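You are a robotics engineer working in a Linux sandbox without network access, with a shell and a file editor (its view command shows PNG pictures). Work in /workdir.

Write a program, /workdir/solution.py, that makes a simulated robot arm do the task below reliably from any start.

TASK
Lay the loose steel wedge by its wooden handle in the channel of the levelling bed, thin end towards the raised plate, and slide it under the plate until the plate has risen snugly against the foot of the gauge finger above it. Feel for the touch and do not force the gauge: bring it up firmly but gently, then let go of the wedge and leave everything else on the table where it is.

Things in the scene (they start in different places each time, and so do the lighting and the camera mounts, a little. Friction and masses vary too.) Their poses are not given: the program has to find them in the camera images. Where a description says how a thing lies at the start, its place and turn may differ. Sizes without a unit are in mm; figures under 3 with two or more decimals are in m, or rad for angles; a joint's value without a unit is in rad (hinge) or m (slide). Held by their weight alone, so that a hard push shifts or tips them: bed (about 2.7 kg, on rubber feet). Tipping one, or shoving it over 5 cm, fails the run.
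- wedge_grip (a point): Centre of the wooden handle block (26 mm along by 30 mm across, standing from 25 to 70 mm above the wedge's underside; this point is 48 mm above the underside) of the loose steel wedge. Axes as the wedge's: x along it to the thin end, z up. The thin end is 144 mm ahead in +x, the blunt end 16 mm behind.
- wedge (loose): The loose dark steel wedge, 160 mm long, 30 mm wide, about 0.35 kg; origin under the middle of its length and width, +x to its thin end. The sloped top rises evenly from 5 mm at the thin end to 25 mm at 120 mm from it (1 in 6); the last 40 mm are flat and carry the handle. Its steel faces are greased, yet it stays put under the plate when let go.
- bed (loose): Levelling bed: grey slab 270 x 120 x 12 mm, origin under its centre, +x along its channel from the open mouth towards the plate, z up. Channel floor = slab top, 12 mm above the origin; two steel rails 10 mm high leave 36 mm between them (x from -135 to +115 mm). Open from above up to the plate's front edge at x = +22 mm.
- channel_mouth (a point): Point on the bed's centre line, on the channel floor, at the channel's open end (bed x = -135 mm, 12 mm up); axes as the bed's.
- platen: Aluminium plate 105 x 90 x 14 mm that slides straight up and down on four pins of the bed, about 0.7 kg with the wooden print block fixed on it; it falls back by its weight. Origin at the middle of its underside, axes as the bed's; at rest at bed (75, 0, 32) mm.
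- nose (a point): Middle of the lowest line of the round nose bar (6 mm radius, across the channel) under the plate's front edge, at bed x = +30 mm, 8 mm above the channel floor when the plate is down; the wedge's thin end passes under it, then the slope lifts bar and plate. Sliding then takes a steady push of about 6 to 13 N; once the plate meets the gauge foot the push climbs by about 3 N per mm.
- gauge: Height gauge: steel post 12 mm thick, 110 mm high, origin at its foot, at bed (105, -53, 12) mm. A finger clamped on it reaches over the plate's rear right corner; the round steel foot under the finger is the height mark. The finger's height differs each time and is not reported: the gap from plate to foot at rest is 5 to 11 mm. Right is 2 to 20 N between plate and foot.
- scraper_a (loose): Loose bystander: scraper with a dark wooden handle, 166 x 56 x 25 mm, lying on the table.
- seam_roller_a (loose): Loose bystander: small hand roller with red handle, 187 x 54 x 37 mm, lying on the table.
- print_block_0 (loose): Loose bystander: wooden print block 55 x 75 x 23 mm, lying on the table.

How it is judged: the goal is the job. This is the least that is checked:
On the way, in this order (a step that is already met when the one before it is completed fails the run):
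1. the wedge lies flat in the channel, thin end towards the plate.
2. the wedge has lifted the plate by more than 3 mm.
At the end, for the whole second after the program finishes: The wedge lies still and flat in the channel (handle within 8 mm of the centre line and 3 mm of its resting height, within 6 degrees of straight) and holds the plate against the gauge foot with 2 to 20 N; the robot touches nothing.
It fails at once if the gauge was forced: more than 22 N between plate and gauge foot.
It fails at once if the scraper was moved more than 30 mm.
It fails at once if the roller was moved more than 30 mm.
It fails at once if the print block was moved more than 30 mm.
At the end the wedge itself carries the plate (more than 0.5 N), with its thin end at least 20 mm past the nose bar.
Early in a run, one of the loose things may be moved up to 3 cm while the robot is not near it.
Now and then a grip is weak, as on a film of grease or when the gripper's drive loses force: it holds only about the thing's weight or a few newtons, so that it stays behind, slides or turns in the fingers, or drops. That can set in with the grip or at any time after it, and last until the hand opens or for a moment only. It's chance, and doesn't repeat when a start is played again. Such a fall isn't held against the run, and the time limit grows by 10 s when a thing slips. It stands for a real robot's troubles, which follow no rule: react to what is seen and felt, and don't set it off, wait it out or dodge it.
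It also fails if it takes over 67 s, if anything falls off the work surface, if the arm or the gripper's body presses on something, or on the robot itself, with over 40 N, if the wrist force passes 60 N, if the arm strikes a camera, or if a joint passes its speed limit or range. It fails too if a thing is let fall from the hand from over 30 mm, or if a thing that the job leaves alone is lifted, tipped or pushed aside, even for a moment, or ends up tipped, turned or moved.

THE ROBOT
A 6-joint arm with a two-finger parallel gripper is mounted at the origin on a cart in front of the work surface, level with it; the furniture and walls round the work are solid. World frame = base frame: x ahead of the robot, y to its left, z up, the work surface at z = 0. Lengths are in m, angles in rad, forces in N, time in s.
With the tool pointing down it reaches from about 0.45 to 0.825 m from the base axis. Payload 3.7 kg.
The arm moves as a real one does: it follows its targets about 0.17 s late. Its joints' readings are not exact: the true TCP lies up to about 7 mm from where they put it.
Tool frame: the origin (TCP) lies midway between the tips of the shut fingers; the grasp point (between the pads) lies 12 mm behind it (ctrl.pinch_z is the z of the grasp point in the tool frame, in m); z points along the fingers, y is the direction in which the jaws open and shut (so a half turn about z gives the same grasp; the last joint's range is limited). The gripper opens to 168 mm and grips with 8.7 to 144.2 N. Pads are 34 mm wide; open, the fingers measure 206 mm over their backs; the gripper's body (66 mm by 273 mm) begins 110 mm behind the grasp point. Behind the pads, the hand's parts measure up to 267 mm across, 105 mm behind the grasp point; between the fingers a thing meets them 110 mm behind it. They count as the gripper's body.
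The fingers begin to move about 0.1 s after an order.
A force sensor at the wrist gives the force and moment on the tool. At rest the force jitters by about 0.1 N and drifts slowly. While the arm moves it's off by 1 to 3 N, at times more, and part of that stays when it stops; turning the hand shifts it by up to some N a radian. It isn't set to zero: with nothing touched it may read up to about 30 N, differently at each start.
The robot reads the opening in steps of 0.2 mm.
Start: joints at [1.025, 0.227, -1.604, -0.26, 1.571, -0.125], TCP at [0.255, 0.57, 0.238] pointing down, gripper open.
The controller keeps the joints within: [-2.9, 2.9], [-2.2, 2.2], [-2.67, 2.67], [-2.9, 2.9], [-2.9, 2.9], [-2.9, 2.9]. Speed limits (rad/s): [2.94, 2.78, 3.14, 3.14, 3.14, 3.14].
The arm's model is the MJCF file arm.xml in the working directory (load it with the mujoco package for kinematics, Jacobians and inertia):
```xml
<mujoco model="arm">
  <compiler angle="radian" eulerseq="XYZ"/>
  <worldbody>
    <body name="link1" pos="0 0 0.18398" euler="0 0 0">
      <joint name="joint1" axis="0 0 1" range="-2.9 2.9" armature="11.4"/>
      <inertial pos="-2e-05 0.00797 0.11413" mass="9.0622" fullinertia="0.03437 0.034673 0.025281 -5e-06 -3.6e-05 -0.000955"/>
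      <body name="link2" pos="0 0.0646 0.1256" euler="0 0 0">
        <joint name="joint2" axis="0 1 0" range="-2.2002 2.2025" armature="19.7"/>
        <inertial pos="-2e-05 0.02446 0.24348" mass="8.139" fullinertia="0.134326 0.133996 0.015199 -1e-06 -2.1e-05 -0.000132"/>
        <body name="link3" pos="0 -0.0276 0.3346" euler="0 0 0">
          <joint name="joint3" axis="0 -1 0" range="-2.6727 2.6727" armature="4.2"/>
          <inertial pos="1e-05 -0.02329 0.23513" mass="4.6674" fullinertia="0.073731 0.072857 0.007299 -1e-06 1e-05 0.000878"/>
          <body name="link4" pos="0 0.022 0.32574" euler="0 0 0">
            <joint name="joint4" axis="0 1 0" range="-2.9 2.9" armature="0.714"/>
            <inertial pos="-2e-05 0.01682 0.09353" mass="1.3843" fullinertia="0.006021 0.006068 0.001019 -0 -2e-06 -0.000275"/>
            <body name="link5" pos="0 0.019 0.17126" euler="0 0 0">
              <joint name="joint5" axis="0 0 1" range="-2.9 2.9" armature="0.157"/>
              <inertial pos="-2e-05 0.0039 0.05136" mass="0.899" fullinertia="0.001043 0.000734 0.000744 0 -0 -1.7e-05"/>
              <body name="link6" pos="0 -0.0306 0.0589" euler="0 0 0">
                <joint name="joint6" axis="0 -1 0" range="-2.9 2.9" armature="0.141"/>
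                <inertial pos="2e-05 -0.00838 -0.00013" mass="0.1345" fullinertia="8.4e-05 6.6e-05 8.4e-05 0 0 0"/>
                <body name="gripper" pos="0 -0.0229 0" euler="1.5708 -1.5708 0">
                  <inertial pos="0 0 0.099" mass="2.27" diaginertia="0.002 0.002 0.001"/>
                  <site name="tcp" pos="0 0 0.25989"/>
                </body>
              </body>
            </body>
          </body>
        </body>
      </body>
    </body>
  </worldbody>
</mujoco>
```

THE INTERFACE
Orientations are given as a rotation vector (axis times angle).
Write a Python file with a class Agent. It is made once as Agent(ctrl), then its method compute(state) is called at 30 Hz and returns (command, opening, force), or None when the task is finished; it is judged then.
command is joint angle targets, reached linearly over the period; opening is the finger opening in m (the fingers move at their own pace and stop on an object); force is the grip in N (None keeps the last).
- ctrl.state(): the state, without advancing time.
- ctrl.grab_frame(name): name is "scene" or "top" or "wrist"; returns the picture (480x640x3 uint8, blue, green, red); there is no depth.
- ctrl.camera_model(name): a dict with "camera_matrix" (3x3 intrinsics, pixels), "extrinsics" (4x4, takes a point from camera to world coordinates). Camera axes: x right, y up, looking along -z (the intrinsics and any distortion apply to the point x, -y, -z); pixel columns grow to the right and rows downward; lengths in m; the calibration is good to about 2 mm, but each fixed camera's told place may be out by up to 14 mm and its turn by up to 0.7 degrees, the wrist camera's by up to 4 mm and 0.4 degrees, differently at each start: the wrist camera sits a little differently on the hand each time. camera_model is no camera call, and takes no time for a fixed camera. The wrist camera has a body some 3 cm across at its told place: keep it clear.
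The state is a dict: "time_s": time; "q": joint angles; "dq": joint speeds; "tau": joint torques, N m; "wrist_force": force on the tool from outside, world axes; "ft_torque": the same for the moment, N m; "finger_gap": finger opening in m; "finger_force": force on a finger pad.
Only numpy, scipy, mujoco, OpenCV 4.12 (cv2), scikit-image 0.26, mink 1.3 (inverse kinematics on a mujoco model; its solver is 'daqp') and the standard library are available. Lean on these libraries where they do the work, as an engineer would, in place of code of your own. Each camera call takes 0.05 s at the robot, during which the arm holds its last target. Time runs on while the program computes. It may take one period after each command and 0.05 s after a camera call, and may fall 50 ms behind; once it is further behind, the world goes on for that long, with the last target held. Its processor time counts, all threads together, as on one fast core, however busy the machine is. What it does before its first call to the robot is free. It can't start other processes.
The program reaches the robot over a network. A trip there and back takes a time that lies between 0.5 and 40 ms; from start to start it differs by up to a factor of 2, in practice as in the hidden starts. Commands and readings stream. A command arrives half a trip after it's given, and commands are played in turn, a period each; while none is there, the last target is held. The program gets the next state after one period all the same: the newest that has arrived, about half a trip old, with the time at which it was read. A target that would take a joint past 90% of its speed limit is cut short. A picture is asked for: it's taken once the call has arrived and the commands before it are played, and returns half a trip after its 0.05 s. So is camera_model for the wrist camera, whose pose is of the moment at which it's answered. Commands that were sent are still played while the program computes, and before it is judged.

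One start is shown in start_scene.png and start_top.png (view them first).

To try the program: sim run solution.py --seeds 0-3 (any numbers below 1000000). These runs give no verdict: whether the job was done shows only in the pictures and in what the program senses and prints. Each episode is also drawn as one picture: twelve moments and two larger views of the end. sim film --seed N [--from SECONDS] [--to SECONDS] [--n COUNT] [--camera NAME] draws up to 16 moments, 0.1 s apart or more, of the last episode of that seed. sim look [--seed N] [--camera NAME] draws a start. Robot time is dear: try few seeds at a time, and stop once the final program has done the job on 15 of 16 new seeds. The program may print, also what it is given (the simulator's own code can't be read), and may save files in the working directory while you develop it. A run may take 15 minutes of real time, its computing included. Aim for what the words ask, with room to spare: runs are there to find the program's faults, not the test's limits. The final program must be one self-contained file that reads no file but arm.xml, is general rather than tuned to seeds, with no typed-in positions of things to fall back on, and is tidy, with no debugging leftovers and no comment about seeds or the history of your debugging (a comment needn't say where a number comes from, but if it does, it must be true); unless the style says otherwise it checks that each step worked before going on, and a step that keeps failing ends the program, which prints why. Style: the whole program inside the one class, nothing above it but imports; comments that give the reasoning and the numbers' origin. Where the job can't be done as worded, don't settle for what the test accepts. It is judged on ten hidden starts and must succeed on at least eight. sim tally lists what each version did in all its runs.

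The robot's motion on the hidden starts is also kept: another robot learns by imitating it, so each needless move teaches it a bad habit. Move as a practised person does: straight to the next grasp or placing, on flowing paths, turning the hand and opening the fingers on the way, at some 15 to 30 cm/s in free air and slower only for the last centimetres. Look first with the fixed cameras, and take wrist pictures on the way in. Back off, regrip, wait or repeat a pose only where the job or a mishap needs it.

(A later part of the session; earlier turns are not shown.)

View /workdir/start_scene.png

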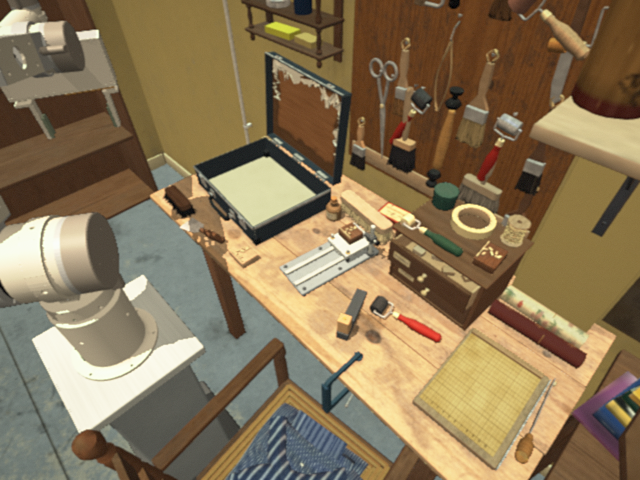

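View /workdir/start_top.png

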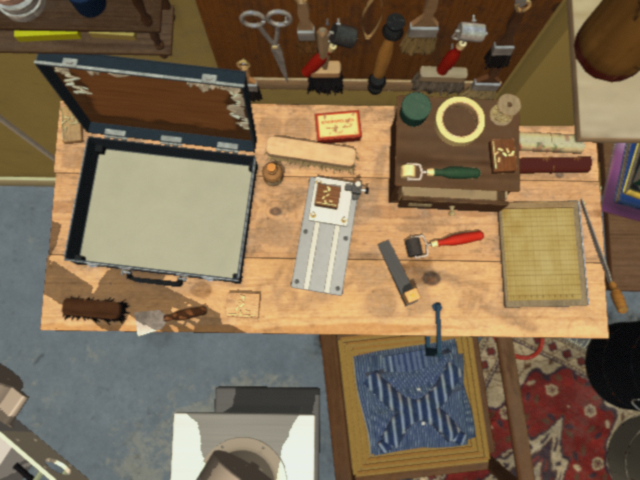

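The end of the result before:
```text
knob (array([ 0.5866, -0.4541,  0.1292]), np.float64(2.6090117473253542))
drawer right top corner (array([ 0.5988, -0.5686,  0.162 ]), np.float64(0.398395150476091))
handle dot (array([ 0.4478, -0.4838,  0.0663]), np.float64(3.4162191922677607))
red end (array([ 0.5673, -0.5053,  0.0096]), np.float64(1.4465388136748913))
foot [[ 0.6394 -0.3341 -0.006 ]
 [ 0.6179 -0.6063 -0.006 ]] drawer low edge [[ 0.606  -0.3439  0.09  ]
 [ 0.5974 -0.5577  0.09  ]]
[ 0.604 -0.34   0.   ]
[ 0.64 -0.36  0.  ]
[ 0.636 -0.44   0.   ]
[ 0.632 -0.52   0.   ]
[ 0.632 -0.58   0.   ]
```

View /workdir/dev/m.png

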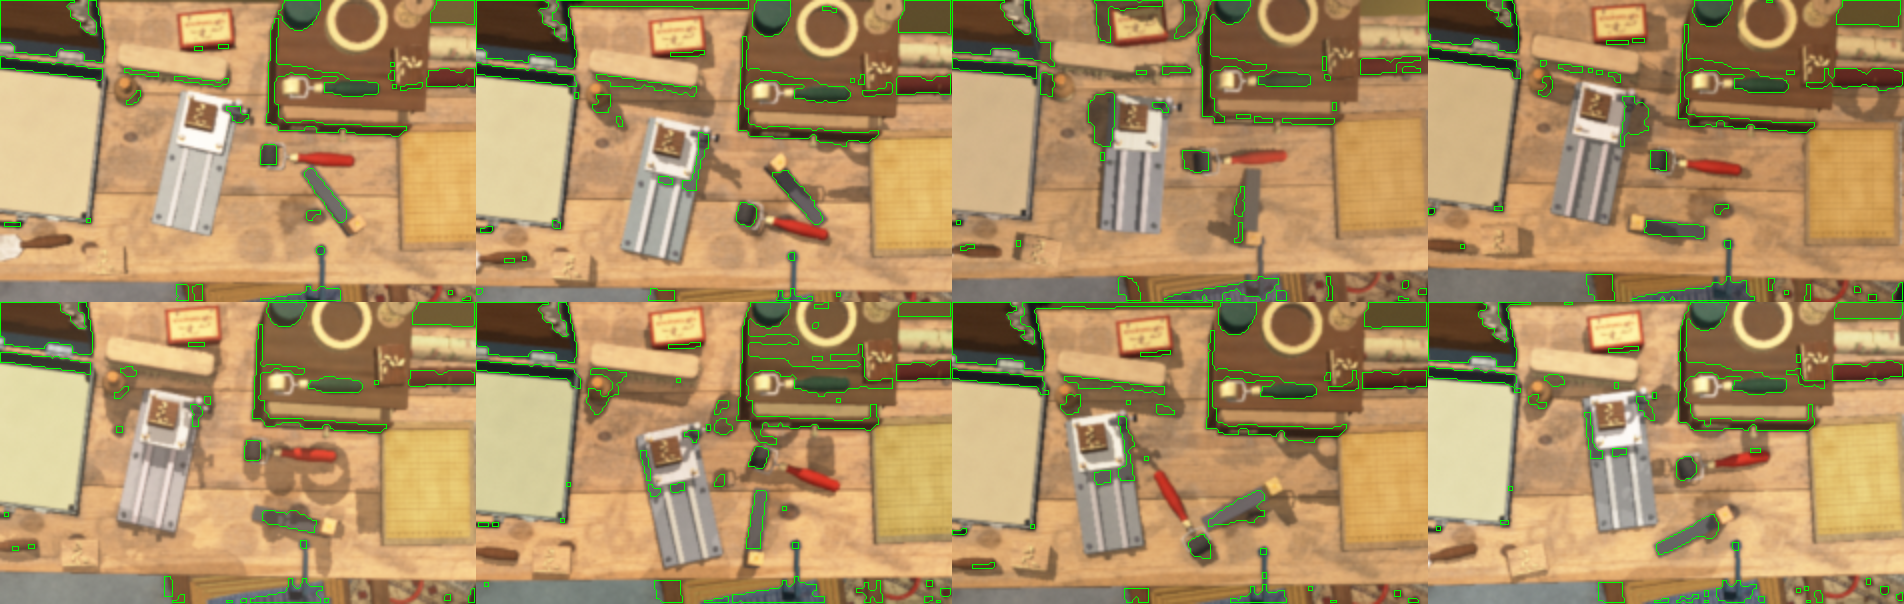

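```bash
cd /workdir; cat > solution.py <<'E'
import itertools
from types import SimpleNamespace

import cv2
import mink
import mujoco
import numpy as np
from scipy.optimize import least_squares
from scipy.spatial.transform import Rotation


class Agent:
    """Lays the wedge in the bed's channel and drives it until the plate meets the gauge.

    The job is one generator (`job`) that yields a command each period. A pose is
    (x, y, z, yaw, pitch, roll). The hand's frame sits at the grasp point with z back along
    the fingers; the wedge's frame sits on its underside, below the middle of the handle.
    """

    DT = 1 / 30

    # Sizes from the task's description, m.
    TIP = 0.144           # thin end ahead of the handle
    FLOOR = 0.012         # channel floor above the table
    LAY_X = 0.008         # thin end when laid down: 14 mm short of the plate's edge
    # The nose is at bed x = 30 mm, 3 mm above the thin end, and the slope is 1 in 6. So the
    # plate starts to rise with the thin end at 48 mm and has risen 5 to 11 mm at 78 to 114 mm.
    NOSE_X, FIRST_TOUCH_X, LAST_TOUCH_X = 0.048, 0.078, 0.114

    GRIP_Z = 0.055        # grasp point above the underside: the finger tips stay over the 37 mm roller
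    OPENING = 0.056       # 13 mm each side of the handle, three times the wrist camera's error
    CARRY_GRIP = 70.0     # N; the blade's weight twists the grasp with about 0.17 N m
    SLIDE_GRIP = 40.0     # N; holds the push, yet lets the plate press the blade flat
    CARRY_Z = 0.065       # underside in flight: over the roller (37 mm) and the plate (46 mm)

    # Greyness (least over greatest colour channel) hardly changes in shadow. Typical levels,
    # read from the cameras' pictures:
    TABLE, WOOD, STEEL = 0.55, 0.45, 0.87

    class Mishap(Exception):
        """A step went wrong in a way that a fresh grasp may mend."""

    class GiveUp(Exception):
        """The job cannot go on."""

    def __init__(self, ctrl):
        cv2.setNumThreads(1)
        self.ctrl = ctrl
        model = mujoco.MjModel.from_xml_path("arm.xml")
        self.arm = mink.Configuration(model)
        self.task = mink.FrameTask("tcp", "site", position_cost=1.0, orientation_cost=0.3)
        self.tool_to_hand = self.frame([0, 0, ctrl.pinch_z, 0, 0, np.pi])

        # A shape is a list of convex parts (corners, greyness), lowest first. Sizes are the
        # task's, but for the print block on the plate, which was measured in wrist pictures.
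        side = ((-16, 0), (144, 0), (144, 5), (24, 25), (-16, 25))
        blade = np.array([(x, y, z) for y in (-15, 15) for x, z in side]) / 1000
        self.wedge_shape = [(blade, self.STEEL),
                            (self.box((-13, 13), (-15, 15), (25, 70)), self.WOOD)]
        self.bed_shape = [(self.box((-135, 135), (-60, 60), (0, 12)), self.STEEL),
                          (self.box((22.5, 127.5), (-45, 45), (32, 46)), self.STEEL),
                          (self.box((56, 110), (-17, 37), (46, 68)), self.WOOD)]

        self.strokes = []
        self.opening, self.grip = self.OPENING, self.CARRY_GRIP
        self.script = self.job()

    def compute(self, state):
        self.state = state
        try:
            return next(self.script, None)
        except self.GiveUp as why:
            print(f"Giving up: {why}")
            return None

    # ------------------------------------------------------------------ the job

    def job(self):
        self.q = self.state["q"].copy()
        self.target = self.pose_of(self.hand())
        self.survey()
        yield from self.reach()
        yield from self.grasp()
        yield from self.carry()
        yield from self.lay()
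        yield from self.slide()
        yield from self.release()

    def survey(self):
        """Find the bed, the wedge and the chest of drawers with the fixed cameras."""
        wrist = self.ctrl.camera_model("wrist")
        self.wrist_matrix = wrist["camera_matrix"]
        self.mount = np.linalg.inv(self.hand()) @ wrist["extrinsics"]
        top, scene = self.fixed_view("top"), self.fixed_view("scene")
        middle = np.r_[self.unproject(top, (320, 240), 0), 0, 0, 0]
        quality, self.bed = self.locate(top, self.bed_shape, middle, 0.4, range(-88, 89, 8))
        if quality < 0.5:
            raise self.GiveUp("the bed is not to be seen")
        self.wedge = self.spot_wedge(top, scene, middle)
        self.chest = self.spot_chest(top, middle)

    def reach(self):
        """Swing over to the wedge and drop onto its handle, correcting the aim on the way."""
        pick = self.choose_grasp()
        hover = self.shifted(pick, (0, 0, 0.10))
        # The straight line would pass nearer the base than the arm's 0.45 m: bow it outwards.
        half_way = (self.target[:2] + hover[:2]) / 2
        bow = half_way * max(0.0, 0.47 / np.linalg.norm(half_way) - 1)
        self.move(hover, self.time_to(hover), bow)
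        yield from self.play(leaving=0.7)

        view = self.wrist_view()
        quality, seen = self.locate(view, self.wedge_shape, self.wedge, 0.06, range(-20, 21, 5), depth=True)
        if quality < 0.5:
            raise self.GiveUp("the wedge is not where it was seen")
        # Up to about 15 mm of the difference is the top camera's error, which the chest shares.
        self.chest[:2] += np.clip(seen[:2] - self.wedge[:2], -0.015, 0.015)
        self.wedge = seen
        self.bed[2] = seen[2]
        pick = self.choose_grasp()
        hover = self.shifted(pick, (0, 0, 0.10))
        self.move(hover, self.time_to(hover))
        yield from self.play(leaving=0.8)
        self.move(pick, 1.4)
        yield from self.play(leaving=0.1)

    def grasp(self):
        """Close on the handle and see how the wedge sits in the hand."""
        self.opening, self.grip = 0.0, self.CARRY_GRIP
        gaps = []
        while len(gaps) < 8 or gaps[-3] - gaps[-1] > 0.0003:
            yield self.command()
            gaps.append(self.state["finger_gap"])
        view = self.wrist_view()
        quality, self.wedge = self.locate(view, self.wedge_shape, self.wedge, 0.015, (-2, 0, 2), depth=True)
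        self.held = np.linalg.inv(view.hand) @ self.frame(self.wedge)
        self.way_out = self.find_way_out(view)

    def carry(self):
        """Lift the wedge and take it over the channel, turning it on the way."""
        if self.way_out.any():
            self.move(self.goal() + np.r_[self.way_out, 0.0005, 0, 0, 0], 0.55)
            yield from self.play(leaving=0.2)
        self.move(self.goal() + (0, 0, self.CARRY_Z, 0, 0, 0), 0.8)
        yield from self.play(leaving=0.4)
        over = self.hand_over_bed(self.held, self.LAY_X, self.CARRY_Z)
        self.move(over, self.time_to(over, speed=0.25), self.carry_bow(over))
        yield from self.play(leaving=0.4)

        view = self.wrist_view()
        self.hide(view, self.wedge_shape, view.hand @ self.held)
        quality, self.bed = self.locate(view, self.bed_shape, self.bed, 0.06, range(-12, 13, 3), depth=True)
        if quality < 0.5:
            raise self.GiveUp("the bed is not where it was seen")
        self.move(self.hand_over_bed(self.held, self.LAY_X, self.CARRY_Z), 0.6)

    def lay(self):
        """Lower the wedge between the rails until the floor takes its weight."""
        self.move(self.hand_over_bed(self.held, self.LAY_X, self.FLOOR + 0.014), 0.9)
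        yield from self.play()
        readings = []
        for _ in range(14):
            yield self.command()
            readings.append(self.wrench())
        self.tare = np.mean(readings[-6:], axis=0)
        while self.felt()[2] < 3 and self.wedge_on_bed()[2] > 0:
            self.target[2] -= 0.008 * self.DT
            yield self.command()

    def slide(self):
        """Push the wedge along the channel until the push has climbed by the gauge's share."""
        pushes, steady = [], 20
        while True:
            x = self.wedge_on_bed()[0] + self.TIP
            push = -self.felt()[0]
            pushes.append((x, push))
            record = np.array(pushes)
            plateau = record[(record[:, 0] > self.NOSE_X + 0.008) & (record[:, 0] < min(x - 0.005, 0.074)), 1]
            if len(plateau) > 5:
                steady = np.median(plateau)
            if np.mean(record[-3:, 1]) > steady + 8 or x > self.LAST_TOUCH_X + 0.012:
                break
            self.glide(np.interp(x, (0.04, 0.07), (0.02, 0.005)))
            yield self.command()
        for _ in range(20):
            self.glide(0)
            yield self.command()

    def release(self):
        self.opening = self.state["finger_gap"] + 0.018
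        for _ in range(15):
            yield self.command()
        self.move(self.shifted(self.goal(), (0, 0, 0.06)), 0.8)
        yield from self.play()

    # ------------------------------------------------------------------ touch

    def wrench(self):
        return np.r_[self.state["wrist_force"], self.state["ft_torque"]]

    def felt(self):
        """Force and moment on the hand since the tare, in the bed's axes."""
        return ((self.wrench() - self.tare).reshape(2, 3) @ self.frame(self.bed)[:3, :3]).ravel()

    def glide(self, speed):
        force = self.felt()
        velocity = np.r_[speed, np.clip(0.0001 * (force[1:3] - (0, 6)), -0.004, 0.004)]
        self.target[:3] += self.frame(self.bed)[:3, :3] @ velocity * self.DT

    def wedge_on_bed(self):
        return self.pose_of(np.linalg.inv(self.frame(self.bed)) @ self.hand() @ self.held)

    # ------------------------------------------------------------------ planning

    def choose_grasp(self):
        """The hand's pose on the handle.

        The pads may take the handle's sides or its ends, and the hand may lean about the
        jaws' axis. The choice keeps the 273 mm gripper body off the chest of drawers and the
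        joints in range, here and at the bed, with as little leaning and turning as will do.
        """
        options = []
        for turn, lean, height in itertools.product(np.radians((0, 90, -90)), np.radians(range(-40, 41, 10)),
                                                    (self.GRIP_Z, self.GRIP_Z + 0.006)):
            hold = self.frame([0, 0, height, turn, lean, 0])
            pick = self.hand_pose(self.frame(self.wedge) @ hold)
            laid, driven = (self.hand_over_bed(np.linalg.inv(hold), x, self.FLOOR)
                            for x in (self.LAY_X, self.LAST_TOUCH_X))
            room = min(self.room(self.body_points(pose)) for pose in (pick, driven))
            cost = (150 * max(0.0, 0.025 - room) + abs(lean) + 0.1 * abs(pick[3] - self.goal()[3])
                    + 80 * (height - self.GRIP_Z))
            options.append((cost, room, turn, lean, height, pick, laid))
        for _, *self.choice, pick, laid in sorted(options, key=lambda option: option[0]):
            if self.reachable(pick) and self.reachable(laid):
                return pick
        raise self.GiveUp("no grasp of the handle is within reach")

    def body_points(self, pose):
        """Points along the lower edges of the gripper's body (66 x 273 mm, 110 mm up)."""
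        edges = itertools.product((-0.033, 0.033), np.linspace(-0.137, 0.137, 19), (0.11, 0.14, 0.17))
        return self.apply(self.frame(pose), list(edges))

    def room(self, points):
        """Least distance from the points to the chest of drawers, negative inside it."""
        local = self.apply(np.linalg.inv(self.frame(self.chest)), points)
        # Triangulated from pictures: with the tools on it the carcass is 0.23 m high, and its
        # open drawer stands 33 mm proud, 0.167 m high.
        beyond = [np.c_[front - local[:, 0], local[:, 1] - side, local[:, 2] - top]
                  for front, side, top in ((0, 0.005, 0.23), (-0.033, -0.005, 0.167))]
        return min((np.linalg.norm(b.clip(0), axis=1) + b.max(1).clip(max=0)).min() for b in beyond)

    def carry_bow(self, end):
        """The least bow towards the robot that keeps blade and gripper off the chest as they turn."""
        start = self.goal()

        def room_at(share, bow):
            pose = start + share * (end - start)
            pose[0] -= 4 * share * (1 - share) * bow
            blade = self.apply(self.frame(pose) @ self.held, self.wedge_shape[0][0])
            return self.room(np.vstack([blade, self.body_points(pose)]))

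        needed = min(0.025, room_at(0, 0), room_at(1, 0))
        for bow in np.arange(0, 0.09, 0.02):
            if all(room_at(share, bow) >= needed for share in np.arange(0.1, 1, 0.1)):
                break
        return -bow, 0.0

    def find_way_out(self, view):
        """The shortest slide that frees the wedge: its thin end may lie under the roller's handle."""
        wedge = self.frame(self.wedge)
        self.hide(view, self.wedge_shape, wedge)
        things = (abs(view.grey / self.table_level(view, self.wedge) - 1) > 0.3) & (view.hidden == 0)
        things = cv2.morphologyEx(things.astype(np.uint8), cv2.MORPH_OPEN, np.ones((3, 3)))
        pixels = 2 * np.argwhere(things[::2, ::2])[:, ::-1]
        # The roller's axis is about 16 mm above the table.
        points = self.apply(np.linalg.inv(wedge), self.unproject(view, pixels, self.wedge[2] + 0.016))[:, :2]
        points = points[(abs(points - (0.05, 0)) < (0.12, 0.06)).all(1)] - (0.064, 0)

        def cost(shift):
            return (abs(points - shift) < (0.085, 0.020)).all(1).sum() + 1000 * np.hypot(*shift)

        shift = min(itertools.product(np.arange(-10, 1) * 0.004, np.arange(-5, 6) * 0.004), key=cost)
        return wedge[:2, :2] @ shift

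    def hand_over_bed(self, held, tip_x, height):
        """The hand's pose that holds the wedge level on the bed's centre line."""
        wedge = self.frame(self.bed) @ self.frame([tip_x - self.TIP, 0, height, 0, 0, 0])
        return self.hand_pose(wedge @ np.linalg.inv(held))

    # ------------------------------------------------------------------ motion

    def move(self, pose, seconds, bow=(0.0, 0.0)):
        """Start a smooth stroke to the pose. Strokes add up, so overlapping ones blend."""
        self.strokes.append(SimpleNamespace(way=pose - self.goal(), bow=np.array(bow), seconds=seconds,
                                            age=0.0, share=0.0))

    def goal(self):
        """Where the strokes under way will leave the hand."""
        pose = self.target.copy()
        for stroke in self.strokes:
            pose += (1 - stroke.share) * stroke.way
            pose[:2] -= 4 * stroke.share * (1 - stroke.share) * stroke.bow
        return pose

    def time_to(self, pose, speed=0.3):
        """Time for a stroke at the speed (m/s), turning at under half the wrist's speed limit."""
        way = pose - self.goal()
        return 0.7 + max(np.linalg.norm(way[:3]) / speed, np.linalg.norm(way[3:]) / 1.4)

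    def play(self, leaving=0.0):
        """Run the strokes until no more than `leaving` seconds of them are left."""
        while any(stroke.seconds - stroke.age > leaving for stroke in self.strokes):
            yield self.command()

    def command(self):
        """Advance the strokes by one period and give the robot's command."""
        for stroke in self.strokes:
            stroke.age += self.DT
            share = self.ease(min(stroke.age, stroke.seconds), stroke.seconds)
            self.target += (share - stroke.share) * stroke.way
            self.target[:2] += 4 * (share * (1 - share) - stroke.share * (1 - stroke.share)) * stroke.bow
            stroke.share = share
        self.strokes = [stroke for stroke in self.strokes if stroke.age < stroke.seconds]
        self.q = self.joints(self.target, self.q, rounds=2)
        return self.q, self.opening, self.grip

    @staticmethod
    def ease(t, seconds):
        """Share of a stroke done at time t: steady speed between cosine ramps of up to 0.7 s."""
        ramp = min(0.7, seconds / 2)

        def run_up(t):
            early = np.clip(t, 0, ramp)
            return (early - ramp / np.pi * np.sin(np.pi * early / ramp)) / 2 + max(0.0, t - ramp)

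        return (run_up(t) - run_up(t - seconds + ramp)) / (seconds - ramp)

    def hand(self, q=None):
        """The hand's frame at the joint angles, by default the ones last read."""
        self.arm.update(self.state["q"] if q is None else q)
        return self.arm.get_transform_frame_to_world("tcp", "site").as_matrix() @ self.tool_to_hand

    def joints(self, pose, q, rounds):
        self.arm.update(q)
        self.task.set_target(mink.SE3.from_matrix(self.frame(pose) @ np.linalg.inv(self.tool_to_hand)))
        for _ in range(rounds):
            step = mink.solve_ik(self.arm, [self.task], 1.0, "daqp", damping=1e-6, limits=[])
            self.arm.integrate_inplace(step / max(1.0, abs(step).max() / 0.5), 1.0)
        return self.arm.q

    def reachable(self, pose):
        """Whether the pose leaves every joint 0.12 rad inside its range."""
        bearing = self.bearing(pose)
        q = self.joints(pose, np.r_[bearing, self.q[1:5], bearing - pose[3]], rounds=8)
        return (np.allclose(self.hand(q), self.frame(pose), atol=1e-3)
                and (abs(q) < self.arm.model.jnt_range[:, 1] - 0.12).all())

    @staticmethod
    def bearing(pose):
        """The first joint's angle with the hand upright at the pose (arm.xml: 78 mm side offset)."""
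        return np.arctan2(pose[1], pose[0]) - np.arcsin(0.078 / max(0.078, np.hypot(pose[0], pose[1])))

    def hand_pose(self, frame):
        """The frame as a pose whose yaw is on the turn that the last joint can reach."""
        pose = self.pose_of(frame)
        pose[3] -= 2 * np.pi * np.round((pose[3] - self.bearing(pose)) / (2 * np.pi))
        return pose

    # ------------------------------------------------------------------ geometry

    @staticmethod
    def box(*spans_mm):
        return np.array(list(itertools.product(*spans_mm))) / 1000

    @staticmethod
    def frame(pose):
        frame = np.eye(4)
        frame[:3, :3] = Rotation.from_euler("ZYX", pose[3:]).as_matrix()
        frame[:3, 3] = pose[:3]
        return frame

    @staticmethod
    def pose_of(frame):
        return np.r_[frame[:3, 3], Rotation.from_matrix(frame[:3, :3]).as_euler("ZYX")]

    @staticmethod
    def apply(frame, points):
        return np.asarray(points) @ frame[:3, :3].T + frame[:3, 3]

    def shifted(self, pose, offset):
        """The pose moved along its own axes."""
        return np.r_[self.apply(self.frame(pose), offset), pose[3:]]

    # ------------------------------------------------------------------ pictures

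    def view(self, image, matrix, camera):
        blue, green, red = cv2.split(cv2.GaussianBlur(image.astype(np.float32), (3, 3), 0.5) + 4)
        return SimpleNamespace(
            grey=cv2.min(cv2.min(blue, green), red) / cv2.max(cv2.max(blue, green), red), light=green,
            hidden=np.zeros(green.shape, np.uint8), eye=camera[:3, 3], focal=matrix[0, 0],
            projection=matrix @ np.diag([1, -1, -1]) @ np.linalg.inv(camera)[:3])

    def fixed_view(self, name):
        camera = self.ctrl.camera_model(name)
        return self.view(self.ctrl.grab_frame(name), camera["camera_matrix"], camera["extrinsics"])

    def wrist_view(self):
        """A wrist picture taken on the move, with the gripper marked as hiding what is behind it."""
        before = self.ctrl.state()
        image = self.ctrl.grab_frame("wrist")
        after = self.state = self.ctrl.state()
        # The picture dates from the start of the call's 0.05 s.
        share = 1 - 0.05 / max(0.05, after["time_s"] - before["time_s"])
        hand = self.hand(before["q"] + share * (after["q"] - before["q"]))
        view = self.view(image, self.wrist_matrix, hand @ self.mount)
        view.hand = hand
        # The gripper's outline as the wrist camera shows it, a few mm too large.
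        pad = 500 * after["finger_gap"]
        finger = np.vstack([self.box((-18, 18), (pad - 2, pad + 16), (-12, 0)),
                            self.box((-19, 19), (pad - 2, pad + 28), (100, 110))])
        gripper = (finger, finger * (1, -1, 1), self.box((-33, 33), (-137, 137), (108, 160)))
        self.hide(view, [(part, None) for part in gripper], hand)
        return view

    def hide(self, view, shape, frame):
        cover = np.zeros_like(view.hidden)
        for corners, _ in shape:
            self.paint(cover, self.project(view, self.apply(frame, corners)), 1)
        view.hidden |= cv2.dilate(cover, np.ones((7, 7)))

    @staticmethod
    def project(view, points):
        scaled = points @ view.projection[:, :3].T + view.projection[:, 3]
        return scaled[..., :2] / scaled[..., 2:]

    @staticmethod
    def unproject(view, pixels, z):
        rays = np.insert(np.asarray(pixels, float), 2, 1, axis=-1) @ np.linalg.inv(view.projection[:, :3]).T
        return view.eye + rays * (z - view.eye[2]) / rays[..., 2:]

    @staticmethod
    def paint(canvas, pixels, level):
        cv2.fillConvexPoly(canvas, cv2.convexHull(np.round(pixels * 16).astype(np.int32)), level, shift=4)

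    def flatten(self, view, image, centre, reach, step):
        """The image as a map of the table round the centre (rows along x), and the map's points."""
        grid = np.mgrid[-reach:reach:step, -reach:reach:step, 0:1][..., 0]
        points = np.moveaxis(grid, 0, -1) + centre[:3]
        return cv2.remap(image, self.project(view, points).astype(np.float32), None, cv2.INTER_NEAREST), points

    def table_level(self, view, pose):
        """The bare table's greyness near the pose; most other things there are greyer."""
        levels, _ = self.flatten(view, view.grey * (1 - view.hidden), pose, 0.16, 0.008)
        return np.percentile(levels[levels > 0], 35) if levels.any() else self.TABLE

    # ------------------------------------------------------------------ finding things

    def spot_wedge(self, top, scene, middle):
        """Search the whole bench for the wedge."""
        # Grey areas too broad for the blade (19 px is about 45 mm) are floor, bed or case.
        steel = (top.grey > 1.25 * self.table_level(top, middle)).astype(np.uint8)
        top.hidden = cv2.dilate(cv2.erode(steel, np.ones((19, 19))), np.ones((21, 21)))
        guesses = self.matches(top, self.wedge_shape, middle, 0.4, range(0, 360, 10))
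        top.hidden[:] = 0
        # From above, the handle is much like the table; the slanting view tells which end it is on.
        found = []
        for (_, guess), turn in itertools.product(guesses[:3], (0, 180)):
            above, pose = self.locate(top, self.wedge_shape, guess, 0.04, (turn - 4, turn, turn + 4))
            aslant, _ = self.locate(scene, self.wedge_shape, pose, 0.07, (0,))
            found.append((above + aslant, pose))
        quality, pose = max(found, key=lambda item: item[0])
        self.spot_quality = quality
        return pose

    def spot_chest(self, top, middle):
        """The pose of the near left foot of the chest of drawers, the one tall thing by the work."""
        light, points = self.flatten(top, top.light, middle, 0.56, 0.004)
        dark = np.clip((0.75 - light / np.percentile(light[100:180, 100:180], 50)) / 0.25, 0, 1)
        # Seen from above it is a dark patch over 0.2 m deep and 0.3 m wide, with light table before
        # it and to its left.
        template = np.zeros((58, 83), np.float32)
        template[:8, :75] = template[8:, 75:] = -1
        template[8:, :75] = 0.15
        template[8:13, :75] = template[8:, 70:75] = 1
        *_, (column, row) = cv2.minMaxLoc(cv2.matchTemplate(dark.astype(np.float32), template, cv2.TM_CCORR))
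        return np.r_[points[row + 8, column + 75], -0.06, 0, 0]

    def locate(self, view, shape, guess, reach, turns, depth=False):
        """(Share of the outline confirmed, pose) of the shape within reach of the guess."""
        _, pose = self.matches(view, shape, guess, reach, turns)[0]
        return self.fit(view, shape, pose, depth)

    def matches(self, view, shape, guess, reach, turns):
        """Slide a drawing of the shape over the picture at each turn (degrees): (score, pose), best first."""
        pivot = shape[0][0].mean(0)
        centre = self.apply(self.frame(guess), pivot)
        per_metre = view.focal / np.linalg.norm(centre - view.eye)
        scale = min(1.0, 400 / per_metre)     # 2.5 mm a pixel is enough to start the fit from
        pad = int(reach * per_metre * scale)
        # -0.5 on wood, +0.5 on steel, which is some 1.5 times as grey; 0 where hidden.
        steel = np.clip(2 * view.grey / np.float32(self.table_level(view, guess)) - 2.5, -0.6, 0.5) * (1 - view.hidden)
        found = []
        for turn in np.radians(turns):
            pose = guess + (0, 0, 0, turn, 0, 0)
            pose[:3] += centre - self.apply(self.frame(pose), pivot)
            parts = [scale * self.project(view, self.apply(self.frame(pose), corners)) for corners, _ in shape]
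            low = np.floor(np.vstack(parts).min(0)) - 5
            size = (np.vstack(parts).max(0) + 6 - low).astype(int)
            drawing = np.zeros(size[::-1], np.float32)
            for pixels, (_, level) in zip(parts, shape):
                self.paint(drawing, pixels - low, level)
            inside = drawing > self.TABLE
            around = (cv2.dilate(drawing, np.ones((9, 9))) > 0) & ~inside
            template = (inside / inside.sum() - around / around.sum()).astype(np.float32)
            window = cv2.warpAffine(steel, np.c_[scale * np.eye(2), pad - low], tuple(size + 2 * pad))
            _, score, _, at = cv2.minMaxLoc(cv2.matchTemplate(window, template, cv2.TM_CCORR))
            pixel = self.project(view, centre) + (np.array(at) - pad) / scale
            pose[:3] += self.unproject(view, pixel, centre[2]) - centre
            found.append((score, pose))
        return sorted(found, key=lambda item: -item[0])

    def outline(self, view, shape, pose):
        """Visible points on the parts' outlines, their outward normals and the greyness step at each."""
        frame = self.frame(pose)
        labels = np.zeros_like(view.hidden)
        rows = []
        for label, (corners, _) in enumerate(shape, 1):
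            pixels = self.project(view, self.apply(frame, corners))
            self.paint(labels, pixels, label)
            hull = cv2.convexHull(pixels.astype(np.float32), returnPoints=False).ravel()
            for a, b in zip(hull, np.roll(hull, -1)):
                du, dv = pixels[b] - pixels[a]
                length = np.hypot(du, dv)
                count = int(min(length / 2, np.linalg.norm(corners[b] - corners[a]) / 0.003))
                points = np.linspace(corners[a], corners[b], count + 2)[1:-1]
                rows.append(np.c_[points, np.tile((dv / length, -du / length, label), (count, 1))])
        rows = np.vstack(rows)
        points, normals, own = rows[:, :3], rows[:, 3:5], rows[:, 5].astype(int)
        labels[view.hidden > 0] = 255
        beside = (self.project(view, self.apply(frame, points)) + 2 * normals).astype(np.float32)
        behind = cv2.remap(labels, beside[None], None, cv2.INTER_NEAREST, borderValue=255)[0]
        levels = np.array([self.TABLE] + [level for _, level in shape])
        step = levels[own] - levels[np.minimum(behind, own)]
        return points[step != 0], normals[step != 0], step[step != 0]

    def fit(self, view, shape, pose, depth):
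        """Pull the shape's outline onto the picture's edges: (share of it confirmed, pose).

        Close up (`depth`) the height is fitted too, which takes out the arm's height error.
        """
        pose = pose.copy()
        free = [0, 1, 2, 3] if depth else [0, 1, 3]
        for reach in (8, 4, 2) if depth else (5, 3, 2):
            points, normals, step = self.outline(view, shape, pose)
            if len(points) < 15:
                return 0.0, pose
            pixels = self.project(view, self.apply(self.frame(pose), points))
            offsets = np.arange(-reach - 1, reach + 1.1, 0.25)
            lines = (pixels[:, None] + offsets[:, None] * normals[:, None]).astype(np.float32)
            profile = cv2.remap(view.grey, lines, None, cv2.INTER_CUBIC, borderMode=cv2.BORDER_REPLICATE)
            fall = (profile[:, :-8] - profile[:, 8:]) * np.sign(step)[:, None]
            edges = pixels + offsets[4:-4][fall.argmax(1), None] * normals
            strength = np.clip(fall.max(1), 0, abs(step) / 2)
            weight = strength / ((self.STEEL - self.TABLE) / 2)

            def misses(values):
                # The last value is how far the picture's blur eats into the steel, in pixels.
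                pose[free] = values[:-1]
                drawn = self.project(view, self.apply(self.frame(pose), points))
                return ((drawn - edges) * normals).sum(1) - values[-1] * np.sign(step)

            best = least_squares(lambda values: np.r_[weight * misses(values), 0.5 * values[-1]],
                                 np.r_[pose[free], 0], loss="soft_l1", f_scale=reach / 6,
                                 x_scale=[0.01] * len(free) + [5], max_nfev=8)
            miss = misses(best.x)
        return strength[abs(miss) < 1.2].sum() / (abs(step).sum() / 2), pose
E
cat > dev/t4.py <<'E'
import sys,time;sys.path.insert(0,'.')
from k import *
from solution import Agent
D=pickle.load(open(glob.glob('dev/p0*')[0],'rb'))
class C:
    pinch_z=-.0115
    def __init__(s,seed): s.seed=seed
    def camera_model(s,n): return D[n][1]
    def grab_frame(s,n): return cv2.imread(f'dev/looks/{n}_{s.seed}.png')
def draw(V,v,shape,pose,I,s=1,col=(0,255,0)):
    for c,_ in shape:
        p=(V.project(v,V.apply(V.frame(pose),c))+.5)*s-.5
        cv2.polylines(I,[cv2.convexHull(np.round(p*16).astype('i4'))],True,col,1,cv2.LINE_AA,4)
if __name__=='__main__':
  tiles=[];a0=int(sys.argv[1]) if len(sys.argv)>1 else 0
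  for s in range(a0,a0+60):
    A=Agent(C(s));A.state=D['st'];A.q=A.state['q'].copy();A.target=A.pose_of(A.hand())
    t=time.time();A.survey();t1=time.time();p=A.choose_grasp();t2=time.time()
    hold=A.pose_of(np.linalg.inv(A.frame(A.wedge))@A.frame(p));A.held=np.linalg.inv(A.frame(hold));A.target=p+[0,0,.065,0,0,0]
    print(s,'%.2f %.2f'%(t1-t,t2-t1),A.wedge[[0,1,3]].round(3),A.chest[[0,1,3]].round(3),'room %.3f'%A.room(A.body_points(p)),np.degrees(hold[3:5]).round(),hold[2].round(3),A.carry_bow(A.hand_over_bed(A.held,.008,.065))[0])
    I=A.ctrl.grab_frame('top');v=A.fixed_view('top');draw(A,v,A.bed_shape,A.bed,I);draw(A,v,A.wedge_shape,A.wedge,I)
    draw(A,v,[(A.box((0,200),(-280,0),(0,195)),0),(A.box((-33,-30),(-255,-10),(95,167)),0)],A.chest,I,col=(255,255,0));tiles.append(I[150:330,270:510])
  tiles+=[tiles[0]*0]*4
  cv2.imwrite('dev/m.png',np.vstack([np.hstack(tiles[i:i+8]) for i in range(0,64,8)]))
E
OMP_NUM_THREADS=1 python dev/t4.py
```

View /workdir/dev/m.png

```text
0 0.25 0.03 [ 0.448 -0.496  6.919] [ 0.638 -0.331 -0.06 ] room 0.033 [0. 0.] 0.055 -0.02
1 0.25 0.03 [ 0.525 -0.378  4.03 ] [ 0.67  -0.303 -0.06 ] room 0.028 [ 90. -10.] 0.055 -0.0
2 0.26 0.03 [ 0.532 -0.291  3.49 ] [ 0.666 -0.311 -0.06 ] room 0.043 [-90.  10.] 0.055 -0.04
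3 0.26 0.03 [ 0.399 -0.284  6.173] [ 0.658 -0.319 -0.06 ] room 0.092 [90.  0.] 0.055 -0.0
4 0.26 0.02 [ 0.556 -0.294  4.677] [ 0.634 -0.303 -0.06 ] room 0.028 [ 90. -10.] 0.055 -0.02
5 0.26 0.02 [ 0.386 -0.358  5.893] [ 0.646 -0.307 -0.06 ] room 0.083 [90.  0.] 0.055 -0.0
6 0.25 0.03 [ 0.527 -0.408  3.944] [ 0.646 -0.311 -0.06 ] room 0.042 [ 90. -40.] 0.055 -0.0
7 0.26 0.02 [ 0.396 -0.27   0.131] [ 0.666 -0.291 -0.06 ] room 0.097 [90.  0.] 0.055 -0.0
8 0.25 0.02 [ 0.45  -0.297  5.937] [ 0.646 -0.303 -0.06 ] room 0.123 [-0.  0.] 0.055 -0.0
9 0.25 0.02 [ 0.536 -0.353  4.573] [ 0.646 -0.331 -0.06 ] room 0.040 [90.  0.] 0.055 -0.0
10 0.26 0.02 [ 0.567 -0.375  4.572] [ 0.658 -0.287 -0.06 ] room 0.031 [ 90. -10.] 0.055 -0.02
11 0.27 0.03 [ 0.564 -0.394  3.856] [ 0.626 -0.323 -0.06 ] room 0.013 [ 90. -40.] 0.061 -0.0
12 0.26 0.02 [ 0.566 -0.351  4.204] [ 0.634 -0.307 -0.06 ] room 0.037 [ 90. -30.] 0.055 -0.0
13 0.25 0.03 [ 0.407 -0.324  5.845] [ 0.67  -0.319 -0.06 ] room 0.090 [90.  0.] 0.055 -0.0
14 0.26 0.02 [ 0.479 -0.37   4.95 ] [ 0.638 -0.311 -0.06 ] room 0.050 [90.  0.] 0.055 -0.02
15 0.25 0.03 [ 0.535 -0.476  8.273] [ 0.654 -0.323 -0.06 ] room 0.037 [-90. -30.] 0.055 -0.0
16 0.25 0.02 [ 0.455 -0.456  5.896] [ 0.65  -0.319 -0.06 ] room 0.078 [0. 0.] 0.055 -0.0
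17 0.25 0.02 [ 0.482 -0.328  5.058] [ 0.662 -0.319 -0.06 ] room 0.061 [90.  0.] 0.055 -0.0
18 0.26 0.03 [ 0.407 -0.23   5.836] [ 0.65  -0.323 -0.06 ] room 0.098 [90.  0.] 0.055 -0.0
19 0.26 0.02 [ 0.539 -0.411  8.568] [ 0.65  -0.303 -0.06 ] room 0.009 [-90. -20.] 0.061 -0.0
20 0.25 0.02 [ 0.42  -0.389 -0.081] [ 0.654 -0.295 -0.06 ] room 0.056 [90.  0.] 0.055 -0.0
21 0.26 0.03 [ 0.515 -0.246  3.954] [ 0.618 -0.307 -0.06 ] room 0.101 [ 90. -20.] 0.055 -0.0
22 0.26 0.03 [ 0.481 -0.321  5.153] [ 0.622 -0.319 -0.06 ] room 0.030 [ 90. -10.] 0.055 -0.02
23 0.26 0.03 [ 0.451 -0.213  4.604] [ 0.642 -0.299 -0.06 ] room 0.133 [90.  0.] 0.055 -0.0
24 0.26 0.03 [ 0.535 -0.482  2.31 ] [ 0.654 -0.327 -0.06 ] room 0.009 [-90. -20.] 0.061 -0.0
25 0.26 0.02 [ 0.447 -0.443  1.331] [ 0.646 -0.303 -0.06 ] room 0.100 [-90.   0.] 0.055 -0.0
26 0.26 0.02 [ 0.486 -0.257  0.077] [ 0.642 -0.307 -0.06 ] room 0.028 [90.  0.] 0.055 -0.0
27 0.26 0.03 [ 0.527 -0.38   3.823] [ 0.654 -0.303 -0.06 ] room 0.028 [ 90. -30.] 0.055 -0.0
28 0.25 0.04 [ 0.516 -0.31   2.621] [ 0.654 -0.291 -0.06 ] room -0.002 [-90.   0.] 0.055 -0.0
29 0.27 0.03 [ 0.453 -0.303  5.097] [ 0.626 -0.315 -0.06 ] room 0.051 [90.  0.] 0.055 -0.0
30 0.27 0.03 [ 0.471 -0.335  4.757] [ 0.654 -0.323 -0.06 ] room 0.101 [90.  0.] 0.055 -0.0
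31 0.27 0.03 [ 0.564 -0.291  3.736] [ 0.906  0.001 -0.06 ] room 0.161 [-90.   0.] 0.055 -0.0
32 0.27 0.03 [ 0.568 -0.31   3.266] [ 0.642 -0.299 -0.06 ] room 0.021 [ 0. 20.] 0.055 -0.02
33 0.27 0.03 [ 0.51  -0.379  1.87 ] [ 0.622 -0.327 -0.06 ] room 0.021 [ 0. 40.] 0.055 -0.02
34 0.27 0.03 [ 0.467 -0.326  6.551] [ 0.67  -0.307 -0.06 ] room 0.028 [90.  0.] 0.055 -0.0
35 0.27 0.03 [ 0.376 -0.257  5.261] [ 0.642 -0.311 -0.06 ] room 0.130 [90.  0.] 0.055 -0.0
36 0.29 0.03 [ 0.397 -0.411  0.35 ] [ 0.634 -0.327 -0.06 ] room 0.114 [0. 0.] 0.055 -0.0
37 0.28 0.03 [ 0.38  -0.357  5.88 ] [ 0.626 -0.323 -0.06 ] room 0.070 [90.  0.] 0.055 -0.0
38 0.26 0.03 [ 0.503 -0.314  4.806] [ 0.634 -0.327 -0.06 ] room 0.064 [ 90. -10.] 0.055 -0.0
39 0.27 0.03 [ 0.525 -0.441  2.045] [ 0.666 -0.323 -0.06 ] room 0.036 [-90. -20.] 0.055 -0.0
40 0.27 0.03 [ 0.49  -0.483  2.1  ] [ 0.634 -0.339 -0.06 ] room 0.031 [-90. -20.] 0.055 -0.0
41 0.28 0.03 [ 0.432 -0.376  5.395] [ 0.622 -0.315 -0.06 ] room 0.050 [ 90. -10.] 0.055 -0.0
42 0.27 0.03 [ 0.499 -0.402  8.5  ] [ 0.622 -0.315 -0.06 ] room 0.029 [-90. -40.] 0.055 -0.0
43 0.28 0.03 [ 0.433 -0.497  6.252] [ 0.658 -0.311 -0.06 ] room 0.042 [90.  0.] 0.055 -0.0
44 0.27 0.03 [ 0.386 -0.349  6.145] [ 0.65  -0.327 -0.06 ] room 0.090 [90.  0.] 0.055 -0.0
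45 0.28 0.04 [ 0.523 -0.43   2.055] [ 0.634 -0.307 -0.06 ] room 0.004 [-90.   0.] 0.061 -0.0
46 0.28 0.03 [ 0.399 -0.396  0.374] [ 0.666 -0.323 -0.06 ] room 0.141 [-0.  0.] 0.055 -0.0
47 0.28 0.03 [ 0.532 -0.414  4.023] [ 0.666 -0.323 -0.06 ] room 0.029 [ 90. -20.] 0.055 -0.0
48 0.28 0.03 [ 0.391 -0.258  5.94 ] [ 0.638 -0.311 -0.06 ] room 0.084 [90.  0.] 0.055 -0.0
49 0.27 0.03 [ 0.398 -0.408  0.043] [ 0.634 -0.331 -0.06 ] room 0.058 [90.  0.] 0.055 -0.0
50 0.29 0.03 [ 0.372 -0.333 -0.099] [ 0.634 -0.323 -0.06 ] room 0.090 [90.  0.] 0.055 -0.0
51 0.28 0.03 [ 0.596 -0.262  3.989] [ 0.654 -0.299 -0.06 ] room 0.032 [ 90. -10.] 0.055 -0.0
52 0.28 0.03 [ 0.506 -0.237  3.195] [ 0.646 -0.307 -0.06 ] room 0.039 [-90.   0.] 0.055 -0.0
53 0.28 0.03 [ 0.383 -0.389  0.151] [ 0.646 -0.335 -0.06 ] room 0.085 [90.  0.] 0.055 -0.0
54 0.28 0.03 [ 0.381 -0.351  5.954] [ 0.638 -0.307 -0.06 ] room 0.080 [90.  0.] 0.055 -0.0
55 0.28 0.03 [ 0.429 -0.21   5.78 ] [ 0.65  -0.291 -0.06 ] room 0.069 [90.  0.] 0.055 -0.0
56 0.28 0.03 [ 0.469 -0.381  2.056] [ 0.646 -0.299 -0.06 ] room 0.039 [-90.   0.] 0.055 -0.0
57 0.28 0.03 [ 0.578 -0.265  4.091] [ 0.626 -0.331 -0.06 ] room 0.038 [ 90. -10.] 0.055 -0.02
58 0.28 0.03 [ 0.449 -0.433  6.075] [ 0.646 -0.291 -0.06 ] room 0.102 [-0.  0.] 0.055 -0.0
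59 0.28 0.03 [ 0.563 -0.278  4.223] [ 0.634 -0.295 -0.06 ] room 0.029 [ 90. -10.] 0.055 -0.02
```

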